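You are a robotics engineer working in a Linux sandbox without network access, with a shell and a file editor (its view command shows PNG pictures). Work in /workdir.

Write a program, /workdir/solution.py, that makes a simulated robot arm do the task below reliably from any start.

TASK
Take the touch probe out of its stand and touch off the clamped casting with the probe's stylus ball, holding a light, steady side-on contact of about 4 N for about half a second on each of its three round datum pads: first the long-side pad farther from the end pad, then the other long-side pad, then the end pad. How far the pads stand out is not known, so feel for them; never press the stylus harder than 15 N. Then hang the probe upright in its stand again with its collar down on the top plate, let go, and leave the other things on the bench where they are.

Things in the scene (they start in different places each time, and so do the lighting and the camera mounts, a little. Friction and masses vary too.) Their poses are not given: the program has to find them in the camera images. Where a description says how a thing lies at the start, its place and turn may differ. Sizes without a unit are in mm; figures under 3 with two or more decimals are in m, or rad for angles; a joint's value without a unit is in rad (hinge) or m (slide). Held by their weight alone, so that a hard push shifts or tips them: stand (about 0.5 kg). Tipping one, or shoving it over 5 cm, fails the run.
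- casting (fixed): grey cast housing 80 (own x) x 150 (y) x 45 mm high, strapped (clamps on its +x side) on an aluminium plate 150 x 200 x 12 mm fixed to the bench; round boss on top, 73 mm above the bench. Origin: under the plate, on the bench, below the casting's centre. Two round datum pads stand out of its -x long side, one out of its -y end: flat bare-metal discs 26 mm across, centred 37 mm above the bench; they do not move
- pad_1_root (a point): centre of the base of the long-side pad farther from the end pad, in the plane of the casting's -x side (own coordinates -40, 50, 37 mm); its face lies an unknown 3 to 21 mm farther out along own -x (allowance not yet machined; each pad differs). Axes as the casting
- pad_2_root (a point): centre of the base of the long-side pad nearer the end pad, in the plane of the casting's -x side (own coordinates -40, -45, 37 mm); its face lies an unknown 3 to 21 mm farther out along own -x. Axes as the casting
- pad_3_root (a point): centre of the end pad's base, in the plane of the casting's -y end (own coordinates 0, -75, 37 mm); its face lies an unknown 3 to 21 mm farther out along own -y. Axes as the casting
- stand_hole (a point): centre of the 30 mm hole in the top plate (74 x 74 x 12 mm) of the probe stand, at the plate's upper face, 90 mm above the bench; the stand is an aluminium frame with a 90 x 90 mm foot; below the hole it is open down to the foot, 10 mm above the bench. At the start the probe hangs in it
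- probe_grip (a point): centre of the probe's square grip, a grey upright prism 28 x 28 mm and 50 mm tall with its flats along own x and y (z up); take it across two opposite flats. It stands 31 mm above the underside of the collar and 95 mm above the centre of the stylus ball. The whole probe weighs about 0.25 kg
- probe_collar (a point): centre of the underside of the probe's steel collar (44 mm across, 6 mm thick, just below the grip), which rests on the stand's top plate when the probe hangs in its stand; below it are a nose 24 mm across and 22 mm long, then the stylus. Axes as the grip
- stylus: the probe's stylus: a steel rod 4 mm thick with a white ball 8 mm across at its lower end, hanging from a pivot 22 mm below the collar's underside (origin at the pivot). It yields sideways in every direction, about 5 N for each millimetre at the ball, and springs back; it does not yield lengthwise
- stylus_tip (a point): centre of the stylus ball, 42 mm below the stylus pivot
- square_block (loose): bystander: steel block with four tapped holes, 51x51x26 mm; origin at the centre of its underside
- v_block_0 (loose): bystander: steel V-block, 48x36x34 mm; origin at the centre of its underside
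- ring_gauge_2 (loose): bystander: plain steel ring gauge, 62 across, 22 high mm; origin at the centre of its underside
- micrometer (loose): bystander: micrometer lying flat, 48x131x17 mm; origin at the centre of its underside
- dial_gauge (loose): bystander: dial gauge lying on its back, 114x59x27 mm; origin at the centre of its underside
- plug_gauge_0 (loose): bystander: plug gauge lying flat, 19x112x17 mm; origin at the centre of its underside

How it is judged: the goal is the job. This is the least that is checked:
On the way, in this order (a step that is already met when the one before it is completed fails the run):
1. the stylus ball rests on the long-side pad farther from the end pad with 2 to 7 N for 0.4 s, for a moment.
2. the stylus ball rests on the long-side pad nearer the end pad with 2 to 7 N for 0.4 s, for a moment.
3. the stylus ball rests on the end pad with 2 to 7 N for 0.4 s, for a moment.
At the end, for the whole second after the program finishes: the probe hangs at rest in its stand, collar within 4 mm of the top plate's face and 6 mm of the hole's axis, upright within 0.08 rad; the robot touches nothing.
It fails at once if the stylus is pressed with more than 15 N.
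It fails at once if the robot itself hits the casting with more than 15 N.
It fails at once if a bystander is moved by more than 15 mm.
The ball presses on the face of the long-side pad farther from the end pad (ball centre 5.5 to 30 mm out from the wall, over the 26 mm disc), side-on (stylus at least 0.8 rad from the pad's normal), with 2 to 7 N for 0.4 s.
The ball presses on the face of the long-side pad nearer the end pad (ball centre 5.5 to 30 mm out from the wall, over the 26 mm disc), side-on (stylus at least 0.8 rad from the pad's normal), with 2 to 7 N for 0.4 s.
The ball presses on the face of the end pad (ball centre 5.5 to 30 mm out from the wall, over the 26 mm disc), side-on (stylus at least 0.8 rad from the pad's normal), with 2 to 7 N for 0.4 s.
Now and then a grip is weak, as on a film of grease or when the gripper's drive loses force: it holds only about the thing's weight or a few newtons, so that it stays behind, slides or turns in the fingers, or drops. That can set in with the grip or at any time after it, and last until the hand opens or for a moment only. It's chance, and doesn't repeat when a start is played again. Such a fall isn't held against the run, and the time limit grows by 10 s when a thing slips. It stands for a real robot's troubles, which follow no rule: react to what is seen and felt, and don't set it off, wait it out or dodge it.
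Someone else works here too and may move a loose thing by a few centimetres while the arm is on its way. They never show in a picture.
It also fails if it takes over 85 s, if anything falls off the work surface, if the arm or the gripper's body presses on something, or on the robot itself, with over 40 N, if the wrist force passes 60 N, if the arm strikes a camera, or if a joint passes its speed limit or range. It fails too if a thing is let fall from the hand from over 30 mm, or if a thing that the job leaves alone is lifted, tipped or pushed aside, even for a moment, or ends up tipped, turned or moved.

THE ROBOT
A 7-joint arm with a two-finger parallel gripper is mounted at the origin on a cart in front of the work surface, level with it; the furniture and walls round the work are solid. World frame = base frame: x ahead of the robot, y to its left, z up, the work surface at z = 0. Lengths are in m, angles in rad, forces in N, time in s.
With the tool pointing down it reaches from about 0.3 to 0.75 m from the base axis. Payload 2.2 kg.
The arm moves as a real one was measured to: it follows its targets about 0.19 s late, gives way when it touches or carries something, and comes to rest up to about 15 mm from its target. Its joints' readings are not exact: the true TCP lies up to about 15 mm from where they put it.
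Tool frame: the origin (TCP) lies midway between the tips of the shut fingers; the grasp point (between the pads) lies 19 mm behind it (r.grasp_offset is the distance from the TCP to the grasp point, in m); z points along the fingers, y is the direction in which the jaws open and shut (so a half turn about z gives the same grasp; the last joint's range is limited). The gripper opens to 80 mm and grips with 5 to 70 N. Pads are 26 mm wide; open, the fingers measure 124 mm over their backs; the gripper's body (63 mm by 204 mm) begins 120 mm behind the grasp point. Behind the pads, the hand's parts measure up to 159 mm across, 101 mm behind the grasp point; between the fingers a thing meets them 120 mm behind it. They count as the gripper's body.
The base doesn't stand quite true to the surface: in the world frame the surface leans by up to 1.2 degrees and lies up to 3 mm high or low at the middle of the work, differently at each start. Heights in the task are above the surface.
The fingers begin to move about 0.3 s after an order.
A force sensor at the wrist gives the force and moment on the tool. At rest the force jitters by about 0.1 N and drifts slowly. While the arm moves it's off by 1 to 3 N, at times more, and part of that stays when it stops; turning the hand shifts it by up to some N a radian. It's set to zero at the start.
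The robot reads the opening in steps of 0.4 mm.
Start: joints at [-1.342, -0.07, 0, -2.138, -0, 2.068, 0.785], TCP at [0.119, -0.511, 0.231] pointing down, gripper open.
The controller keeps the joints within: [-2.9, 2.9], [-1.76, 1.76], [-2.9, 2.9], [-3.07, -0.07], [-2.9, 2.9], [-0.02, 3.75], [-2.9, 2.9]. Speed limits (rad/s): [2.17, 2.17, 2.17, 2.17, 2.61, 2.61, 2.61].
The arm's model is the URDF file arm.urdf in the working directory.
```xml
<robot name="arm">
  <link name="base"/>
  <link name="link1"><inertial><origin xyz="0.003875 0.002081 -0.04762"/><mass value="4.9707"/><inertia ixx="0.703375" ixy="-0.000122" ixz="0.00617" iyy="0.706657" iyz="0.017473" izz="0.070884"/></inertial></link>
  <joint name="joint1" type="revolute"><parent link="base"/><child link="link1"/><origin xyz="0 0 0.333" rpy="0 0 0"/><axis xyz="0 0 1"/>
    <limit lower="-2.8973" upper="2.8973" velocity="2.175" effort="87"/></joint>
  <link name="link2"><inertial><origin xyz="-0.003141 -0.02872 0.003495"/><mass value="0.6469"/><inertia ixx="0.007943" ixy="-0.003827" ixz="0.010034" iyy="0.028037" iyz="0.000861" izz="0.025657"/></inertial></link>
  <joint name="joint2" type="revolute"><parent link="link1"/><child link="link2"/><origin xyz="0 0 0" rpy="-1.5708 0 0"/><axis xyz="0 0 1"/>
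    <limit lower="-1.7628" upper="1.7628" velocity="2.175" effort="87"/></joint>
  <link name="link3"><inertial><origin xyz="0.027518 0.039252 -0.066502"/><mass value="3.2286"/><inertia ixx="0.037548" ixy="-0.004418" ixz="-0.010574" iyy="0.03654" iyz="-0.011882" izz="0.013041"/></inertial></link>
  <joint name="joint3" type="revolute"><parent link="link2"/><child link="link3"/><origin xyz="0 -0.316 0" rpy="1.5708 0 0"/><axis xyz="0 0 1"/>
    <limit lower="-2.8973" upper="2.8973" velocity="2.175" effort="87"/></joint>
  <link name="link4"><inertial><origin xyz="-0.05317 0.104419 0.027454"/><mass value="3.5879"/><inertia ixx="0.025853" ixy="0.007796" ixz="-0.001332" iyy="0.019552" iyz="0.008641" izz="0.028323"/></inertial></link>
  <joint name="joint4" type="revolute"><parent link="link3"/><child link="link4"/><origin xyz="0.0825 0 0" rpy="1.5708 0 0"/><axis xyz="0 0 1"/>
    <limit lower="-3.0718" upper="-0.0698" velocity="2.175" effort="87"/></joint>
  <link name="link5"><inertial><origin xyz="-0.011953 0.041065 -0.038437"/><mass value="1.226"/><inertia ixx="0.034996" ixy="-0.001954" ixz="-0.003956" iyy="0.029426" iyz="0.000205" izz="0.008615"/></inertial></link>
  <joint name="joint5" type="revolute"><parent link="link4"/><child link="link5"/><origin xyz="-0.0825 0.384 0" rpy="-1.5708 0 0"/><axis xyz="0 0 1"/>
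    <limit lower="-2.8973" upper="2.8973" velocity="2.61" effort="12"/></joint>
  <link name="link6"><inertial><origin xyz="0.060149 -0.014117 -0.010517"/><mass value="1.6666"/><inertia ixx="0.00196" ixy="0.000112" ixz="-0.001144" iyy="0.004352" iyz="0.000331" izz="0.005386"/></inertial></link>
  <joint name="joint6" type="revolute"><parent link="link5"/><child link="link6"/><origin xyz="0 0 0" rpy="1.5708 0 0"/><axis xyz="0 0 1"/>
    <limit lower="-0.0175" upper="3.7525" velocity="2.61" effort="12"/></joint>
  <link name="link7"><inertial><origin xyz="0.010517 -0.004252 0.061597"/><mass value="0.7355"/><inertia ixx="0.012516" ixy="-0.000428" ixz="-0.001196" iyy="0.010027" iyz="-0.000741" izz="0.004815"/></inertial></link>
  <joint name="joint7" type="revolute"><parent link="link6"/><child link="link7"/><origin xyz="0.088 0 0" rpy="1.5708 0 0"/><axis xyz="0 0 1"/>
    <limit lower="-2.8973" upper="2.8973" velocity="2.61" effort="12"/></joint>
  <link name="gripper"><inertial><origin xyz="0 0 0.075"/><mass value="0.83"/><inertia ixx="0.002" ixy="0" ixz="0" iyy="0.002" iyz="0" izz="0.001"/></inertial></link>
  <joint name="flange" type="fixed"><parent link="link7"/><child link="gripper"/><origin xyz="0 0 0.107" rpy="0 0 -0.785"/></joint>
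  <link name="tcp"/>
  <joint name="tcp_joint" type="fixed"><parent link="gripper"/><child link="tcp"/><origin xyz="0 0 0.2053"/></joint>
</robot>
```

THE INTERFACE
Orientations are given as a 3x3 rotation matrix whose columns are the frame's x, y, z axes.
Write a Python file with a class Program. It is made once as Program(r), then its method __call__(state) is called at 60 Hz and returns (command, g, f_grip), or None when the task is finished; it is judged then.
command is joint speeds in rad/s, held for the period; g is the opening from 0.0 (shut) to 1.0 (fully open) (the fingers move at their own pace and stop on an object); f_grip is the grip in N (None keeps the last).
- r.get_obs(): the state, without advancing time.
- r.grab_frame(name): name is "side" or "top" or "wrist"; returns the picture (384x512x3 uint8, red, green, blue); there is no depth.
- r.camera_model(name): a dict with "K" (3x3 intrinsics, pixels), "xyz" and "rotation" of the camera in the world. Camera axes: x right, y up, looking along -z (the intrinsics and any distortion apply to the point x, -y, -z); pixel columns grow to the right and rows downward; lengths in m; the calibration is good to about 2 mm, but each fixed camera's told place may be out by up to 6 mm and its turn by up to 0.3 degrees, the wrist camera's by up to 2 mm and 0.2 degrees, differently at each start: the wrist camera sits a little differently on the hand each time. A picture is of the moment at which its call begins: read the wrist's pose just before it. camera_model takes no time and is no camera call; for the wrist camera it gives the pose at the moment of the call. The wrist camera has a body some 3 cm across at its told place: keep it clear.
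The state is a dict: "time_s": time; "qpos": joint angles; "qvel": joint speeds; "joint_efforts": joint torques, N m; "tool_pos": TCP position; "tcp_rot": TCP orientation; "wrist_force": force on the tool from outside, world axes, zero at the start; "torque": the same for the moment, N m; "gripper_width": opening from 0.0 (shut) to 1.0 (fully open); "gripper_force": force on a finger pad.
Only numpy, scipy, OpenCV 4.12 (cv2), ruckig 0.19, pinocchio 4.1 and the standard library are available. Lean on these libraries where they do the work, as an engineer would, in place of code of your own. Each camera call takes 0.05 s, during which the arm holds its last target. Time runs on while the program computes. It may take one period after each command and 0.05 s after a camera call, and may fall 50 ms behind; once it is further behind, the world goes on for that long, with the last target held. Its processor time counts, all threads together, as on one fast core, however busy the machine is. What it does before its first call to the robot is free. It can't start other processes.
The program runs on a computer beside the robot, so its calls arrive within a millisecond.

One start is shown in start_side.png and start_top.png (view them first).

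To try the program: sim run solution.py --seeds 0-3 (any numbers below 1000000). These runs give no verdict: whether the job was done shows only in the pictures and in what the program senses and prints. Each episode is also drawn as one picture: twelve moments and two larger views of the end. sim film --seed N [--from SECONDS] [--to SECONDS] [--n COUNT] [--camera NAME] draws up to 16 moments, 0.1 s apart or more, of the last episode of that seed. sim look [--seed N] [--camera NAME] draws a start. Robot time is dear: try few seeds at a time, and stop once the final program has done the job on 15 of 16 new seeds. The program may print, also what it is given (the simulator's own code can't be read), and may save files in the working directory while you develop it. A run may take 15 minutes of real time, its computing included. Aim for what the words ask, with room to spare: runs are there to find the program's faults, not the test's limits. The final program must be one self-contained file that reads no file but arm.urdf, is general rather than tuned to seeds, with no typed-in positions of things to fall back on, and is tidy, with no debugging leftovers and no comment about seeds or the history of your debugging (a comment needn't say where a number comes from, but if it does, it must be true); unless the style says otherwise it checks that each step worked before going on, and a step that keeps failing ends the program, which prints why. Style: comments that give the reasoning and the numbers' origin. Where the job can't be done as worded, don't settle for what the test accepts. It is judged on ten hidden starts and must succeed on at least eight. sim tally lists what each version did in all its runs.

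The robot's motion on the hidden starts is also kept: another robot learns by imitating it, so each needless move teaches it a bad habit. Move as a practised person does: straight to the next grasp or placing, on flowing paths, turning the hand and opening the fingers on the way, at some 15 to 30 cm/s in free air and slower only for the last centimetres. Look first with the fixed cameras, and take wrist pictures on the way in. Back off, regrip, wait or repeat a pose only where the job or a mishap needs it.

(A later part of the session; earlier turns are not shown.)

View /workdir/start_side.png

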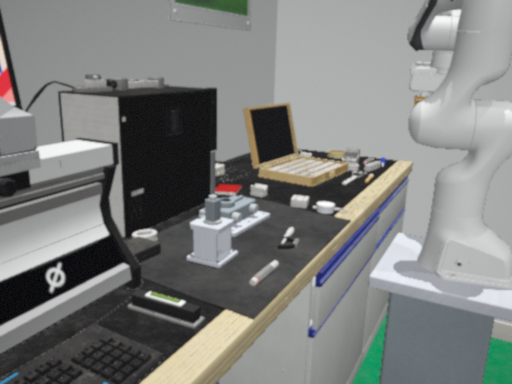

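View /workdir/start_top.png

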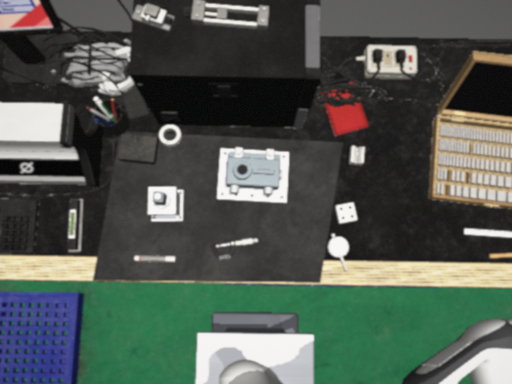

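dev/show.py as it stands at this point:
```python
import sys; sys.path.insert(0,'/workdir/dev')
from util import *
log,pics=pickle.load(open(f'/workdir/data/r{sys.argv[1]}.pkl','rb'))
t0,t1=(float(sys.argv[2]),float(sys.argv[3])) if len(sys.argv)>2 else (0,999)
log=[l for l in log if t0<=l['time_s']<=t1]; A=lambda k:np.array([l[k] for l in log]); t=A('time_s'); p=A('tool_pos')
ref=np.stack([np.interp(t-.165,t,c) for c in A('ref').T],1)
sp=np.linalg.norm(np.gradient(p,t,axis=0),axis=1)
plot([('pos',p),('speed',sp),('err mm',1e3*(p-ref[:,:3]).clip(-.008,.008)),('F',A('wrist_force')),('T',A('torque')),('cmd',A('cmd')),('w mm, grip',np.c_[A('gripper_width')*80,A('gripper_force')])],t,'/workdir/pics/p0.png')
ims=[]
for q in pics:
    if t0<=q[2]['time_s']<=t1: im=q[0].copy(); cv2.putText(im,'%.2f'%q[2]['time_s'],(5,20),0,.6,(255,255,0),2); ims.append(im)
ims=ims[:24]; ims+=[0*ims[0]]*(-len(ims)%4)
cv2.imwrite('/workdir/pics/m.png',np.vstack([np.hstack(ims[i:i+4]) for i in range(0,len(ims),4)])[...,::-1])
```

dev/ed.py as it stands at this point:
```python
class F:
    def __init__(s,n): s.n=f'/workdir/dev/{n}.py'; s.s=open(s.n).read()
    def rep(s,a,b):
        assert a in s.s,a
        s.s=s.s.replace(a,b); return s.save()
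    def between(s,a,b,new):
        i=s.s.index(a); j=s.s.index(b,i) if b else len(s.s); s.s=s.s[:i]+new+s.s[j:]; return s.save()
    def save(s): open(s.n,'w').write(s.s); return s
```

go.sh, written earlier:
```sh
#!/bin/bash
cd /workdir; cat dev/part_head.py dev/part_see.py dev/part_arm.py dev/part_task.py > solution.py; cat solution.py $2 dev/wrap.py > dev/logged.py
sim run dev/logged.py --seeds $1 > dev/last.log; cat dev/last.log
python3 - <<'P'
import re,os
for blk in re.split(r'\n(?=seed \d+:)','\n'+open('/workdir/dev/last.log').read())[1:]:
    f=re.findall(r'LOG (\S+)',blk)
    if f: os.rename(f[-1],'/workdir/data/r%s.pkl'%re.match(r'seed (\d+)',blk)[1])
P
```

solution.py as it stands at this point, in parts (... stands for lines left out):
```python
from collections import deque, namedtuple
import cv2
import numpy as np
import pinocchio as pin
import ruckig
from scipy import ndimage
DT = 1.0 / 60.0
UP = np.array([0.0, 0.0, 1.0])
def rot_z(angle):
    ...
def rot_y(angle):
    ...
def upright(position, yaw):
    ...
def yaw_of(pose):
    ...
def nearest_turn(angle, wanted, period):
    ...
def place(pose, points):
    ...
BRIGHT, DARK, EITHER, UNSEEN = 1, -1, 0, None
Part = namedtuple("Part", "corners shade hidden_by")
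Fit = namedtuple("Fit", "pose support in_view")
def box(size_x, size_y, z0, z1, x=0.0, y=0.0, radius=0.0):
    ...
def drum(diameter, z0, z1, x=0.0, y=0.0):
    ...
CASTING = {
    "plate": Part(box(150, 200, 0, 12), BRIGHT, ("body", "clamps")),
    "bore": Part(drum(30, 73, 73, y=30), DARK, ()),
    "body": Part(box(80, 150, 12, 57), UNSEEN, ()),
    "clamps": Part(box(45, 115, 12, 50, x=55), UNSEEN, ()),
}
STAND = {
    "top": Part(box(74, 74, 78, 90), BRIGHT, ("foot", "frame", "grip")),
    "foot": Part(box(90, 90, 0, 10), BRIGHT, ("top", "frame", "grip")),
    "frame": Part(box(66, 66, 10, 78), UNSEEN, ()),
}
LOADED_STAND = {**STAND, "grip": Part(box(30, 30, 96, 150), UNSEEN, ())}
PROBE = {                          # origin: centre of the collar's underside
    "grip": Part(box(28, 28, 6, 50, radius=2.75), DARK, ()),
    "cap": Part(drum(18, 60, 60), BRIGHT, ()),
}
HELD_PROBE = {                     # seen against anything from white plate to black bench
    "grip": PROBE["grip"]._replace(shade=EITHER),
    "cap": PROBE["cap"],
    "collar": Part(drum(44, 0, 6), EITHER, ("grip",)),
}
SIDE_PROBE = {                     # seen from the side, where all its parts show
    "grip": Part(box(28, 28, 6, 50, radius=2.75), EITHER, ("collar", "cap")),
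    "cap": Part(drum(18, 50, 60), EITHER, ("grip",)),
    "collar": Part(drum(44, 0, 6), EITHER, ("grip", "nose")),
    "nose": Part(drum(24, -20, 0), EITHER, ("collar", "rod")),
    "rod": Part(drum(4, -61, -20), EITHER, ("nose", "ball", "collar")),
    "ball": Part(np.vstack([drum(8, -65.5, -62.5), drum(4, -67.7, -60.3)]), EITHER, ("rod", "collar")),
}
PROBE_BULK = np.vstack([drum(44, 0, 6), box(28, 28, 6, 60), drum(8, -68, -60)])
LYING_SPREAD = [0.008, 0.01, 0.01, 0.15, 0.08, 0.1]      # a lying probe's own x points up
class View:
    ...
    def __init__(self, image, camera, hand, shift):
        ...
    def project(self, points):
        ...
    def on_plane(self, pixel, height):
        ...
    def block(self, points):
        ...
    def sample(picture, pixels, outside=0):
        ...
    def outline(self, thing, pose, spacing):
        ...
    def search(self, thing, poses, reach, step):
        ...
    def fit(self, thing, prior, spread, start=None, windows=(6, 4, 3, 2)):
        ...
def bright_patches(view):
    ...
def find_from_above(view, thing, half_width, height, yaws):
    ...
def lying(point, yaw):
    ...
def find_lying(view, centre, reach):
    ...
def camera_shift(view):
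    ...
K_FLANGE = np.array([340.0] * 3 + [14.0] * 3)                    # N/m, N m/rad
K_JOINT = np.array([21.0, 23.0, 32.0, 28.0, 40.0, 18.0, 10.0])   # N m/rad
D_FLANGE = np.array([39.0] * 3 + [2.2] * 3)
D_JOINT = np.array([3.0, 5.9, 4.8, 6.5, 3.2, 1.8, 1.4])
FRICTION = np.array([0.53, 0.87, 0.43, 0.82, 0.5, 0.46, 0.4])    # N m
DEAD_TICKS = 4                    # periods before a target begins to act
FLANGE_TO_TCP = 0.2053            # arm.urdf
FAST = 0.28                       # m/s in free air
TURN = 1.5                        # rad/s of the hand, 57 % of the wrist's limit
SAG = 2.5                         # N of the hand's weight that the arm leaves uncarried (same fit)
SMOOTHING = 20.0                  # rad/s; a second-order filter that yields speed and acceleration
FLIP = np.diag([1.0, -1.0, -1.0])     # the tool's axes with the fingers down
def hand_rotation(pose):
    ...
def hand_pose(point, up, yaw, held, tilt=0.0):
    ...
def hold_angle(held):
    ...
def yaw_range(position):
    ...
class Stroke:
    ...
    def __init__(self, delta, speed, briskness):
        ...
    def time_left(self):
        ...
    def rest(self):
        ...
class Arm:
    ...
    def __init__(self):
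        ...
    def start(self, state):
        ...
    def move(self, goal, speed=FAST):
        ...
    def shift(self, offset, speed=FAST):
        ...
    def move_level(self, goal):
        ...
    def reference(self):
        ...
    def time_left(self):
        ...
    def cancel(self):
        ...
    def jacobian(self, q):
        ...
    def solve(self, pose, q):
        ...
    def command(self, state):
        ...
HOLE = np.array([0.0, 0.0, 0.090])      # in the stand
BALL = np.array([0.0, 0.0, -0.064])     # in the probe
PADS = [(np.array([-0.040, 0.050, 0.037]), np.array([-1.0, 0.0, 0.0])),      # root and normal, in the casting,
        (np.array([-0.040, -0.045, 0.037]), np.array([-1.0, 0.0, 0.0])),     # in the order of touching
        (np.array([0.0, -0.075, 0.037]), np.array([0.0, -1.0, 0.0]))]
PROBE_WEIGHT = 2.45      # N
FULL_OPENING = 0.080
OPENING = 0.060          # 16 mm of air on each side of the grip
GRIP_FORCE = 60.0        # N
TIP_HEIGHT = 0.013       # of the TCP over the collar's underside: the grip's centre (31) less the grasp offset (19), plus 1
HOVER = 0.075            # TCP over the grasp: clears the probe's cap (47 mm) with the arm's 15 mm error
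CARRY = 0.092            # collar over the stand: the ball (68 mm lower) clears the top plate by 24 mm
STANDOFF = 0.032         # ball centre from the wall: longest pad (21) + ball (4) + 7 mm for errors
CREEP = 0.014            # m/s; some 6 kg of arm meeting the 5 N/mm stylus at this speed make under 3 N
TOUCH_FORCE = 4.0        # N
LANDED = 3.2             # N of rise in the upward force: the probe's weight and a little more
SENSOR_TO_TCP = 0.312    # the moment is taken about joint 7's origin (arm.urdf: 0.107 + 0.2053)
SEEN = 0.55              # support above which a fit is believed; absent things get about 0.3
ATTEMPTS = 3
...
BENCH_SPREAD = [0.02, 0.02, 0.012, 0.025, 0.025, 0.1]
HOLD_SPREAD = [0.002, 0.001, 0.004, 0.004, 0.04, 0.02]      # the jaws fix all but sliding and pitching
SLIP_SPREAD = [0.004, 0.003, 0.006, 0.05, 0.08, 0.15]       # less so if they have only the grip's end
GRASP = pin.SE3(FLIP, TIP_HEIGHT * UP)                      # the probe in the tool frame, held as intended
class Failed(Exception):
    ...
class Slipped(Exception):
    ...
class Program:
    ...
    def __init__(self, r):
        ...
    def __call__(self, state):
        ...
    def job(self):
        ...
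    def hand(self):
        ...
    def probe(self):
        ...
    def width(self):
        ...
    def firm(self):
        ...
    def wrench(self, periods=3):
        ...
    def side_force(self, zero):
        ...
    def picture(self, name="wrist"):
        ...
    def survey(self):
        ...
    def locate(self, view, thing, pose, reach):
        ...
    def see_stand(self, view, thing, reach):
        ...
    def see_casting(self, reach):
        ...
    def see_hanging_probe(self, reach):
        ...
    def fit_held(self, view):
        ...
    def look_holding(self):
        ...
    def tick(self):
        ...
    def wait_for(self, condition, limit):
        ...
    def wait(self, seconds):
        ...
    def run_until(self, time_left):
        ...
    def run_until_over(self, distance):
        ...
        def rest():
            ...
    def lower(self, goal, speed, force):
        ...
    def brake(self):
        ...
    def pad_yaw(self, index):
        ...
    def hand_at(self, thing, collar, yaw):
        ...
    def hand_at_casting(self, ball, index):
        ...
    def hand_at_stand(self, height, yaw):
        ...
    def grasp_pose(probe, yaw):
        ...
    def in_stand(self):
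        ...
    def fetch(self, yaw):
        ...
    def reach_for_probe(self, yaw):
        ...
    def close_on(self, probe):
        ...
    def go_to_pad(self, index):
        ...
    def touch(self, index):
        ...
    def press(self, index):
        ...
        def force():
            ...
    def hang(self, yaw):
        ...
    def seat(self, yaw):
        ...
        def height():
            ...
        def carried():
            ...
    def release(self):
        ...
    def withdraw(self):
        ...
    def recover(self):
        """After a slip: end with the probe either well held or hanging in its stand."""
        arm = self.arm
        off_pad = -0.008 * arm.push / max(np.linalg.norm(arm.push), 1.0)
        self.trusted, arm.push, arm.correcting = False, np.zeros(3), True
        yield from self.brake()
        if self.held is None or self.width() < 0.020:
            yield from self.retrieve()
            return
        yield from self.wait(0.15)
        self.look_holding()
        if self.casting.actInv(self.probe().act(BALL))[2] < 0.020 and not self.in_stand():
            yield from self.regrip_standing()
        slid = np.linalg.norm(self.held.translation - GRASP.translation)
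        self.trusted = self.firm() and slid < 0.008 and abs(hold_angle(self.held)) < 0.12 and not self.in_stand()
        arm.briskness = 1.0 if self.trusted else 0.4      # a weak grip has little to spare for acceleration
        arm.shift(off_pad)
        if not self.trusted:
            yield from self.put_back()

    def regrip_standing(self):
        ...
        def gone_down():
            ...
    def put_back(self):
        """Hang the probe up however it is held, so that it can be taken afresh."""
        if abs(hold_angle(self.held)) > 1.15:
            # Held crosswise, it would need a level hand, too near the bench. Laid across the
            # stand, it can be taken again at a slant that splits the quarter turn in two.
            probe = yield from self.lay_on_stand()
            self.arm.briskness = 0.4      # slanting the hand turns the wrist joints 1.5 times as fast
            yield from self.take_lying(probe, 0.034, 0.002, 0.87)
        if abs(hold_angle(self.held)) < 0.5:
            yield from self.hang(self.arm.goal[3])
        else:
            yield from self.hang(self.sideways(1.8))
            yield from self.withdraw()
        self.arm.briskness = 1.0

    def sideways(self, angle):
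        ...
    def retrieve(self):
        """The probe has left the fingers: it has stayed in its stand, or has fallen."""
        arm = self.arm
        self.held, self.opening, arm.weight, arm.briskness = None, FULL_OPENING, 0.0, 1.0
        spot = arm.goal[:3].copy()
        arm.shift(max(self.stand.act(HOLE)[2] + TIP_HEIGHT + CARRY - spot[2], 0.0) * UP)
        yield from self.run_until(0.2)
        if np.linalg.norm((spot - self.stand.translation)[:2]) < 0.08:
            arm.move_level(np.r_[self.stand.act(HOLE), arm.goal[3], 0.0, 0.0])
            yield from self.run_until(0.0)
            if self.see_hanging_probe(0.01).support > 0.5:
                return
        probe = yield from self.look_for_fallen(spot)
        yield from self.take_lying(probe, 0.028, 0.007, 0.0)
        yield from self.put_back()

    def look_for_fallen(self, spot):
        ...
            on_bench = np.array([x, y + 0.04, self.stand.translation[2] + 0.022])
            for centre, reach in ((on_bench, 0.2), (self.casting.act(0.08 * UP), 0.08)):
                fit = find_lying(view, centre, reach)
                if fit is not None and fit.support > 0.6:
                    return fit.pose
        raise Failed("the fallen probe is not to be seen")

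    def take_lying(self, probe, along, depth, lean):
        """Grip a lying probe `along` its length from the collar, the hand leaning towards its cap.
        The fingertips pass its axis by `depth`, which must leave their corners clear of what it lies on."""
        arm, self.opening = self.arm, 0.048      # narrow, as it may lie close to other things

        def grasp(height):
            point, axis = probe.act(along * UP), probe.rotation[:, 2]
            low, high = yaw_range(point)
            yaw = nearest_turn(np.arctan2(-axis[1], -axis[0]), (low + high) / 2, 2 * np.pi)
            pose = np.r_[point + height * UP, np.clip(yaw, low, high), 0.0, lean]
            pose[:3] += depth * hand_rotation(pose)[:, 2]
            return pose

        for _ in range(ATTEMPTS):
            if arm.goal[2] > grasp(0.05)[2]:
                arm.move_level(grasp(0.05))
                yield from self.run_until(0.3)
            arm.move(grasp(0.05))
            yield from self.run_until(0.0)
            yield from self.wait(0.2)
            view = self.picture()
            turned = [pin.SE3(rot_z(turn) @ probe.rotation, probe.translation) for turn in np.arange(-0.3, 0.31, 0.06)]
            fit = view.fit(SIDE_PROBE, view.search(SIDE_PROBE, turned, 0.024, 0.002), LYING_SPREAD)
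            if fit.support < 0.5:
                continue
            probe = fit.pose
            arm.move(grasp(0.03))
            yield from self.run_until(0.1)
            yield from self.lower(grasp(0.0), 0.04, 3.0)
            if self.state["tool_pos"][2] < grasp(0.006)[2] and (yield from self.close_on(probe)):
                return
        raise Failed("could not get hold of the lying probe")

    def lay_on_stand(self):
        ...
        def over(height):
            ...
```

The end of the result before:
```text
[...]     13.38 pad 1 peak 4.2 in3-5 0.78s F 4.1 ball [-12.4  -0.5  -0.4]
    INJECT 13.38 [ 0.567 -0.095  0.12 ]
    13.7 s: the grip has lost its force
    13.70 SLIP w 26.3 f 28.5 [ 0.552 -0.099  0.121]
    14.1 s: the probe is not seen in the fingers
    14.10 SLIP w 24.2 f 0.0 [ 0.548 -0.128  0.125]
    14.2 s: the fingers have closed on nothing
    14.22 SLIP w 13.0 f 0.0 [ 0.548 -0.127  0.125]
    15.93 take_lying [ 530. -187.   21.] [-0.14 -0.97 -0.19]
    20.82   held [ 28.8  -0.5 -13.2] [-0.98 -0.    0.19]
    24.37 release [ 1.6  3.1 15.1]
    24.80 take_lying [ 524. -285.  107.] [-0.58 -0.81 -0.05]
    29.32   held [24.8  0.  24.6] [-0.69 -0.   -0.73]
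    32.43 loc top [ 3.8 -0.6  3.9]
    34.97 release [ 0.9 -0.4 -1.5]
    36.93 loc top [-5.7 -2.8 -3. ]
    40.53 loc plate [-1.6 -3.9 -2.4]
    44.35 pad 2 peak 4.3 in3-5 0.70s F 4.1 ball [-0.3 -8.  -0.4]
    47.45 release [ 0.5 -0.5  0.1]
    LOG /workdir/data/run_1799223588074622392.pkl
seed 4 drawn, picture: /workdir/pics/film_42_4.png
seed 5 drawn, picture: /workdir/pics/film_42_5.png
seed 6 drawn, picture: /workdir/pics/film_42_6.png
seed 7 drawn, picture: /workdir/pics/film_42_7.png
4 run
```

```bash
cd /workdir; python3 dev/show.py 6 13 42; sim film --seed 6 --from 18 --to 39 --n 16
```

View /workdir/pics/m.png

View /workdir/pics/p0.png

```text
picture: /workdir/pics/part_0_6.png
```

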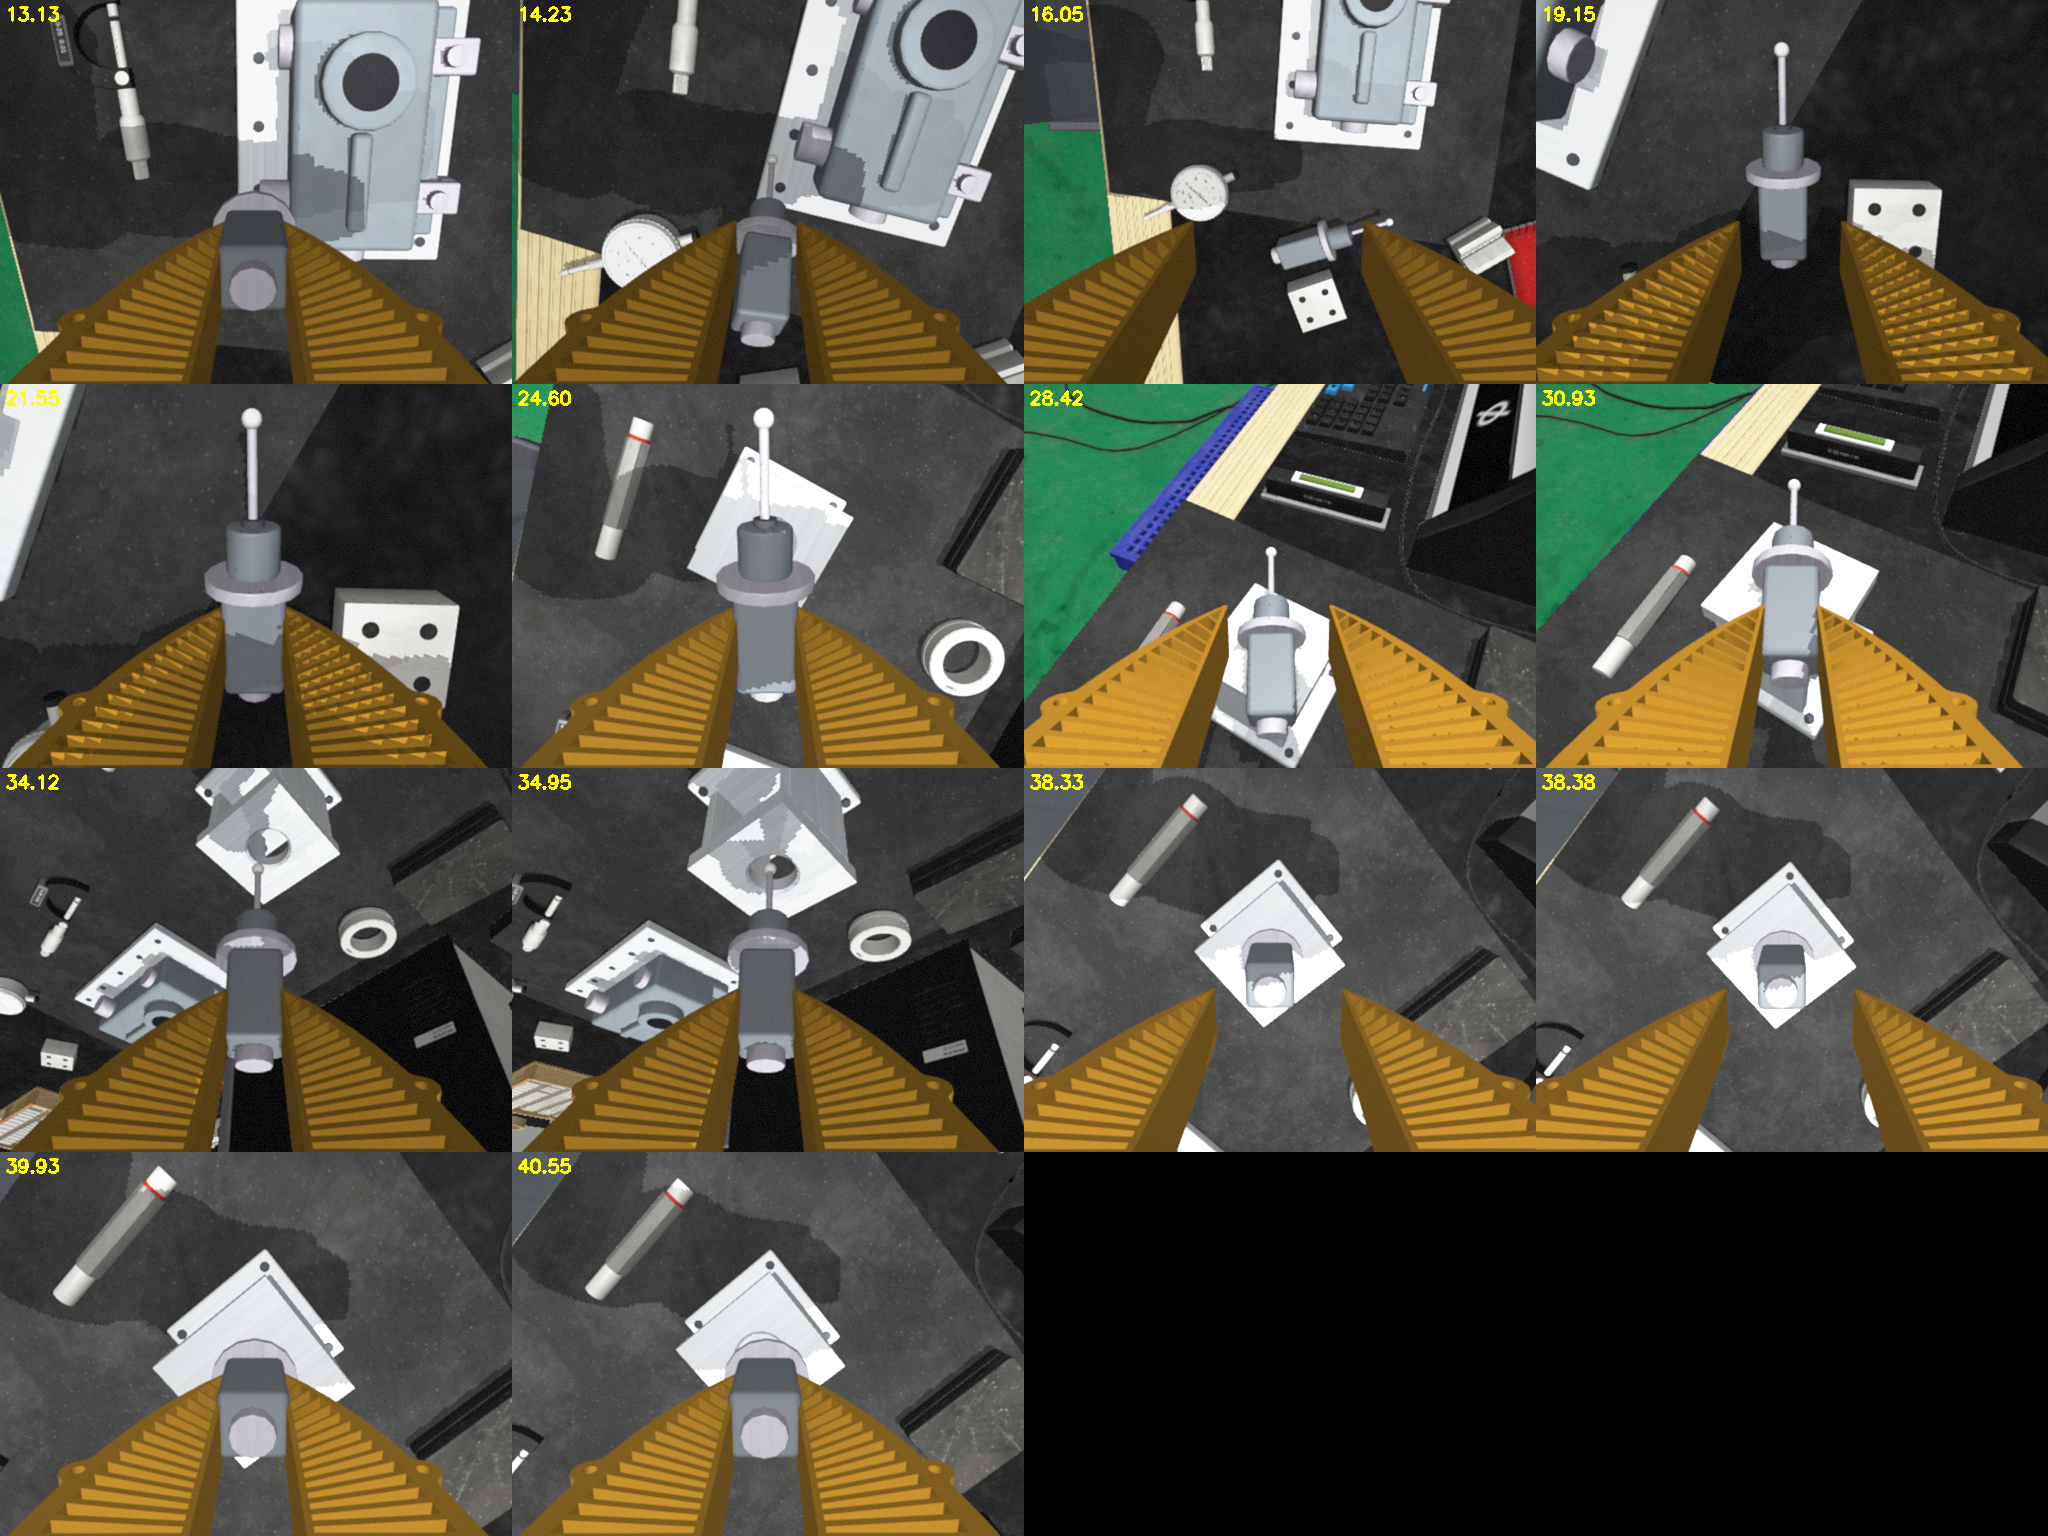

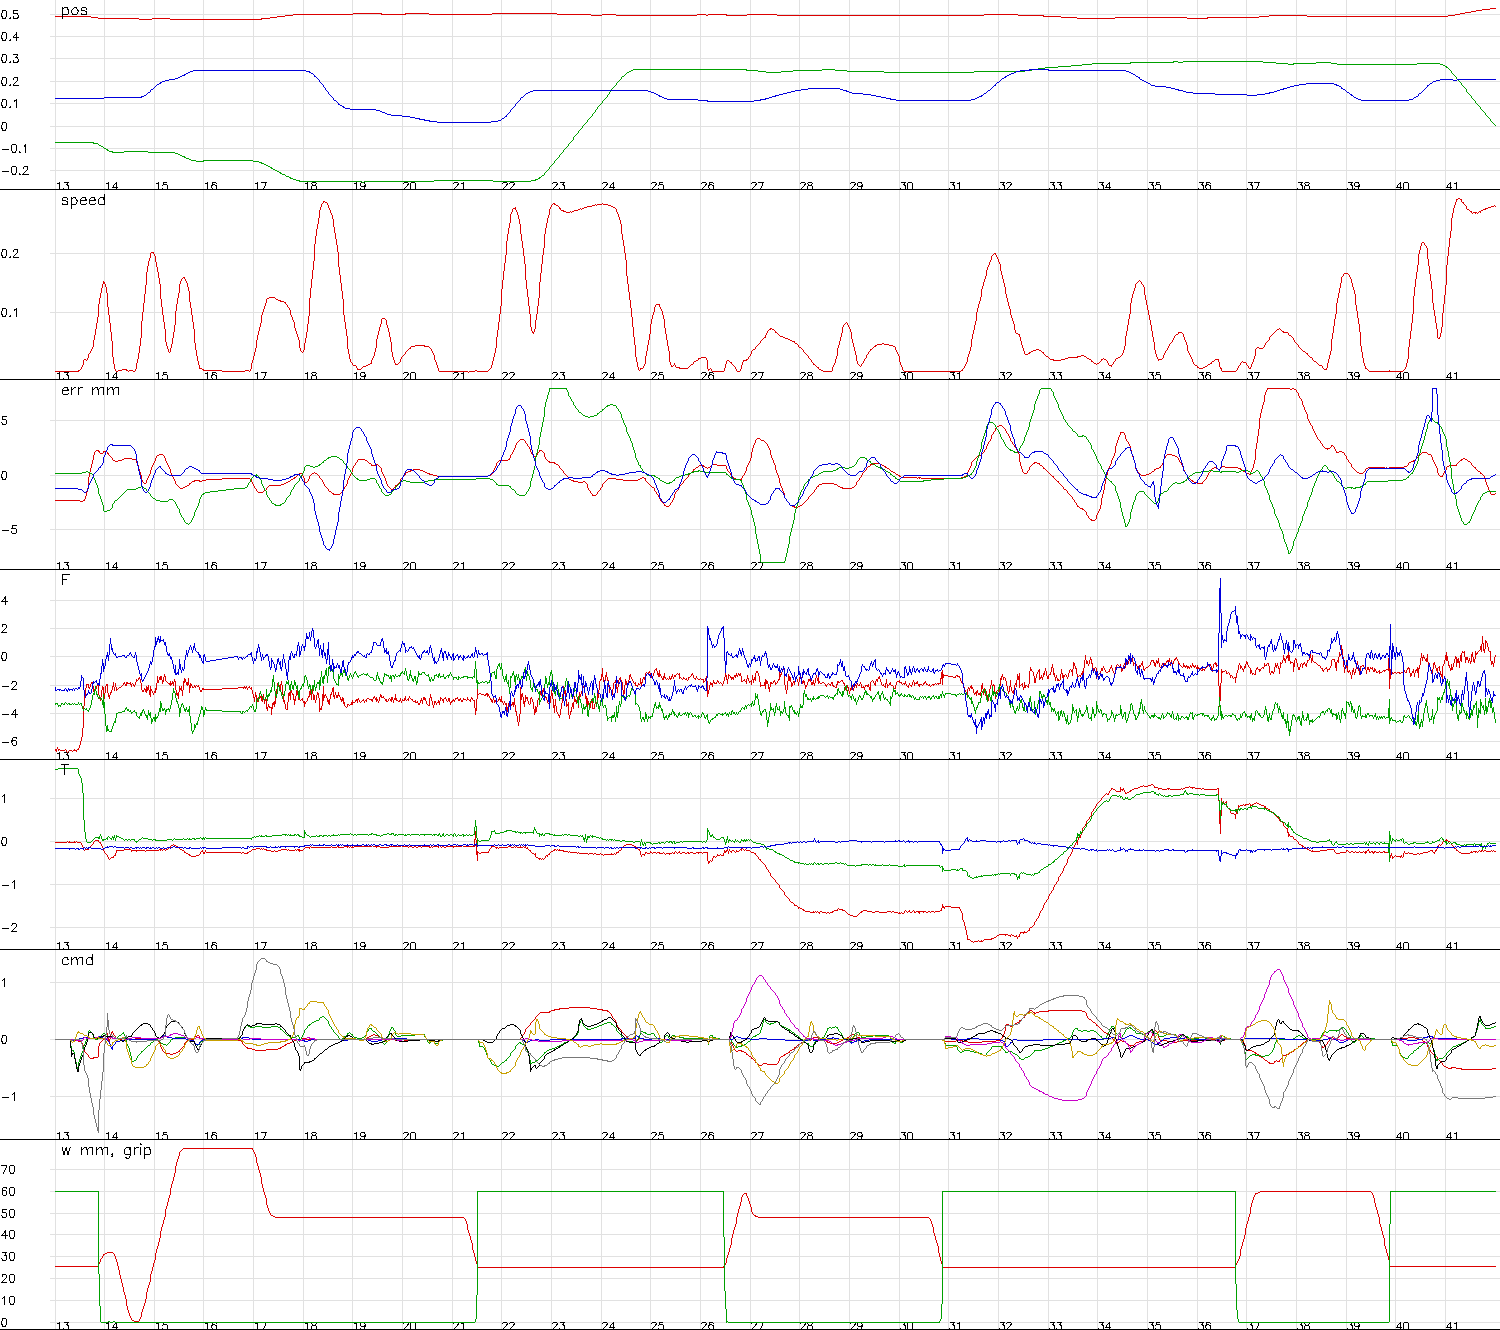

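```bash
cd /workdir/dev; python3 - <<'E'
from ed import F
t=F('part_task')
t.rep("probe, 0.034, 0.002, 0.87","probe, 0.034, 0.87").rep("probe, 0.028, 0.007, 0.0","probe, 0.028, 0.0")
t.rep('''    def take_lying(self, probe, along, depth, lean):
        """Grip a lying probe `along` its length from the collar, the hand leaning towards its cap.
        The fingertips pass its axis by `depth`, which must leave their corners clear of what it lies on."""''','''    def take_lying(self, probe, along, lean):
        """Grip a lying probe `along` its length from the collar, the hand leaning towards its cap."""''')
t.rep("def grasp(height):","def grasp(back):").rep("np.r_[point + height * UP, np.clip(yaw, low, high), 0.0, lean]","np.r_[point, np.clip(yaw, low, high), 0.0, lean]")
t.rep("pose[:3] += depth * hand_rotation(pose)[:, 2]","pose[:3] += (0.007 - back) * hand_rotation(pose)[:, 2]      # past the axis, short of what it lies on")
t.rep('''            yield from self.lower(grasp(0.0), 0.04, 3.0)
            if self.state["tool_pos"][2] < grasp(0.006)[2] and''','''            yield from self.lower(grasp(0.0), 0.03, 3.0)
            if self.state["tool_pos"][2] < grasp(0.009)[2] and''')
t.rep("arm.move(grasp(0.03))","arm.move(grasp(0.035))")
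t.rep('''        if self.held is None or self.width() < 0.020:
            yield from self.retrieve()
            return
        yield from self.wait(0.15)
''','''        for _ in range(round(0.25 / DT)):      # the time a sliding probe takes to stop or to be gone
            yield
        if self.held is None or self.width() < 0.020:
            yield from self.retrieve()
            return
''')
E
cd ..; dev/go.sh 8-15
```

```text
seed 8: ran (23.58 s, 0.17 s of it while the program computed)
  peaks (forces smoothed over 0.04 s; joint_speed as a share of its limit): {'wrist_N': 4.97, 'joint_speed': 0.64}
  printed:
    3.61 loc top [ 8.9 -6.1  5.1]
    7.06 loc plate [ 8.2 -9.7  6.9]
    10.38 pad 0 peak 4.2 in3-5 0.77s F 4.1 ball [-14.2  -0.1  -0.9]
    13.16 pad 1 peak 4.1 in3-5 0.68s F 4.2 ball [-23.   -0.6  -0.2]
    16.93 pad 2 peak 4.4 in3-5 0.68s F 4.3 ball [ -1.1 -19.1  -0.2]
    20.88 release [0.5 0.9 2.8]
    LOG /workdir/data/run_1799223725644232832.pkl
seed 9: ran (25.07 s, 0.15 s of it while the program computed)
  peaks (forces smoothed over 0.04 s; joint_speed as a share of its limit): {'wrist_N': 4.87, 'joint_speed': 0.63}
  printed:
    3.59 loc top [ 2.1 -8.6  1.8]
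    7.04 loc plate [  0.7 -13.6   4.5]
    10.41 pad 0 peak 4.2 in3-5 0.77s F 4.2 ball [-14.7  -0.1  -1.2]
    13.81 pad 1 peak 4.2 in3-5 0.77s F 4.2 ball [-15.4  -0.3  -0.3]
    17.84 pad 2 peak 4.3 in3-5 0.70s F 4.3 ball [ -0.8 -15.8   0.1]
    22.34 release [-0.1  1.8 -1.7]
    LOG /workdir/data/run_1799223726833232931.pkl
seed 10: ran (22.77 s, 0.14 s of it while the program computed)
  peaks (forces smoothed over 0.04 s; joint_speed as a share of its limit): {'wrist_N': 5.14, 'joint_speed': 0.65}
  printed:
    3.43 loc top [  6.4 -12.3   8.2]
    6.57 loc plate [  7.2 -13.    5.3]
    9.68 pad 0 peak 4.2 in3-5 0.77s F 4.0 ball [-16.3   0.1  -0.5]
    12.48 pad 1 peak 4.2 in3-5 0.70s F 4.2 ball [-22.9   0.8  -0.7]
    16.02 pad 2 peak 4.4 in3-5 0.68s F 4.4 ball [ -0.6 -22.4  -0.9]
    20.05 release [0.8 1.8 0.9]
    LOG /workdir/data/run_1799223718889878144.pkl
seed 11: ran (26.22 s, 0.14 s of it while the program computed)
  peaks (forces smoothed over 0.04 s; joint_speed as a share of its limit): {'wrist_N': 5.47, 'joint_speed': 0.65}
  printed:
    3.64 loc top [19.4 -1.5  5.5]
    4.28 loc top [ 0.6 -2.4 -8.8]
    7.11 loc plate [17.7 -8.4  5.1]
    7.67 loc plate [-0.1  2.  -5. ]
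    10.91 pad 0 peak 4.2 in3-5 0.77s F 4.4 ball [-9.4  0.1 -1.8]
    14.72 pad 1 peak 4.1 in3-5 0.75s F 4.2 ball [-11.1  -2.1  -0.5]
    19.18 pad 2 peak 4.4 in3-5 0.68s F 4.3 ball [ -0.5 -10.1  -0.3]
    21.27 loc top [0.1 1.7 8.8]
    21.98 loc top [ 1.1  0.3 -4.9]
    23.49 release [ 0.7 -0.1 -0.9]
    LOG /workdir/data/run_1799223730038734780.pkl
seed 12: ran (22.73 s, 0.13 s of it while the program computed)
  peaks (forces smoothed over 0.04 s; joint_speed as a share of its limit): {'wrist_N': 5.17, 'joint_speed': 0.66}
  printed:
    2.27 loc top [ -2.3 -16.4   4.5]
    2.84 loc top [2.2 1.5 4.5]
    5.96 loc plate [  5.1 -13.8   8.1]
    8.88 pad 0 peak 4.2 in3-5 0.75s F 4.5 ball [-19.2  -0.8  -0.8]
    12.26 pad 1 peak 4.2 in3-5 0.77s F 4.3 ball [-15.7   0.1  -0.6]
    16.51 pad 2 peak 4.3 in3-5 0.70s F 4.1 ball [  0.3 -10.9  -0. ]
    20.02 release [ 1.2  0.6 -0.2]
    LOG /workdir/data/run_1799223752584676366.pkl
seed 13: ran (23.22 s, 0.13 s of it while the program computed)
  peaks (forces smoothed over 0.04 s; joint_speed as a share of its limit): {'wrist_N': 5.07, 'joint_speed': 0.65}
  printed:
    2.17 loc top [ -5.6 -13.9   1. ]
    5.97 loc plate [  2.4 -11.2   6.2]
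    9.47 pad 0 peak 4.2 in3-5 0.77s F 3.8 ball [-11.3  -0.5  -0.3]
    13.60 pad 1 peak 4.2 in3-5 0.78s F 4.4 ball [-6.8  0.8 -0.6]
    17.05 pad 2 peak 4.3 in3-5 0.67s F 4.5 ball [ -0.8 -22.8   0.2]
    20.52 release [1.4 2.  1. ]
    LOG /workdir/data/run_1799223776552208607.pkl
seed 14: ran (22.48 s, 0.12 s of it while the program computed)
  peaks (forces smoothed over 0.04 s; joint_speed as a share of its limit): {'wrist_N': 5.04, 'joint_speed': 0.65}
  printed:
    2.15 loc top [ -4.6 -18.6   2.7]
    2.72 loc top [1.9 1.2 4. ]
    6.03 loc plate [  5.9 -17.5   5.8]
    9.57 pad 0 peak 4.2 in3-5 0.77s F 4.1 ball [-11.7   0.6  -0.4]
    12.67 pad 1 peak 4.2 in3-5 0.77s F 4.1 ball [-20.    0.6  -0.6]
    16.30 pad 2 peak 4.4 in3-5 0.68s F 4.3 ball [ -0.3 -20.8  -0.2]
    17.83 loc top [ 3.  -2.4 -1.5]
    19.78 release [1.4 0.4 1.3]
    LOG /workdir/data/run_1799223772899854575.pkl
seed 15: ran (28.32 s, 0.23 s of it while the program computed)
  peaks (forces smoothed over 0.04 s; joint_speed as a share of its limit): {'wrist_N': 7.84, 'joint_speed': 0.64}
  printed:
    3.63 loc top [ 9.2 -7.9 17.5]
    4.13 loc top [ 0.8 -3.8 -9.7]
    5.10 loc top [-0.1 -0.4  4.1]
    8.60 loc plate [  8.4 -16.7   9.1]
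    9.15 loc plate [-1.   2.5 -7. ]
    12.17 pad 0 peak 4.2 in3-5 0.77s F 4.0 ball [-13.9  -1.3  -3. ]
    16.00 pad 1 peak 4.2 in3-5 0.77s F 4.3 ball [-10.6  -0.4  -0.2]
    19.77 pad 2 peak 4.4 in3-5 0.67s F 4.4 ball [  0.3 -17.3  -1.4]
    22.93 loc top [ 0.6  0.7 -4.3]
    24.05 seat blocked
    25.62 release [ 1.9 -0.4  0.6]
    LOG /workdir/data/run_1799223788759388910.pkl
seed 8 drawn, picture: /workdir/pics/film_50_8.png
seed 9 drawn, picture: /workdir/pics/film_50_9.png
seed 10 drawn, picture: /workdir/pics/film_50_10.png
seed 11 drawn, picture: /workdir/pics/film_50_11.png
seed 12 drawn, picture: /workdir/pics/film_50_12.png
seed 13 drawn, picture: /workdir/pics/film_50_13.png
seed 14 drawn, picture: /workdir/pics/film_50_14.png
seed 15 drawn, picture: /workdir/pics/film_50_15.png
8 run
```

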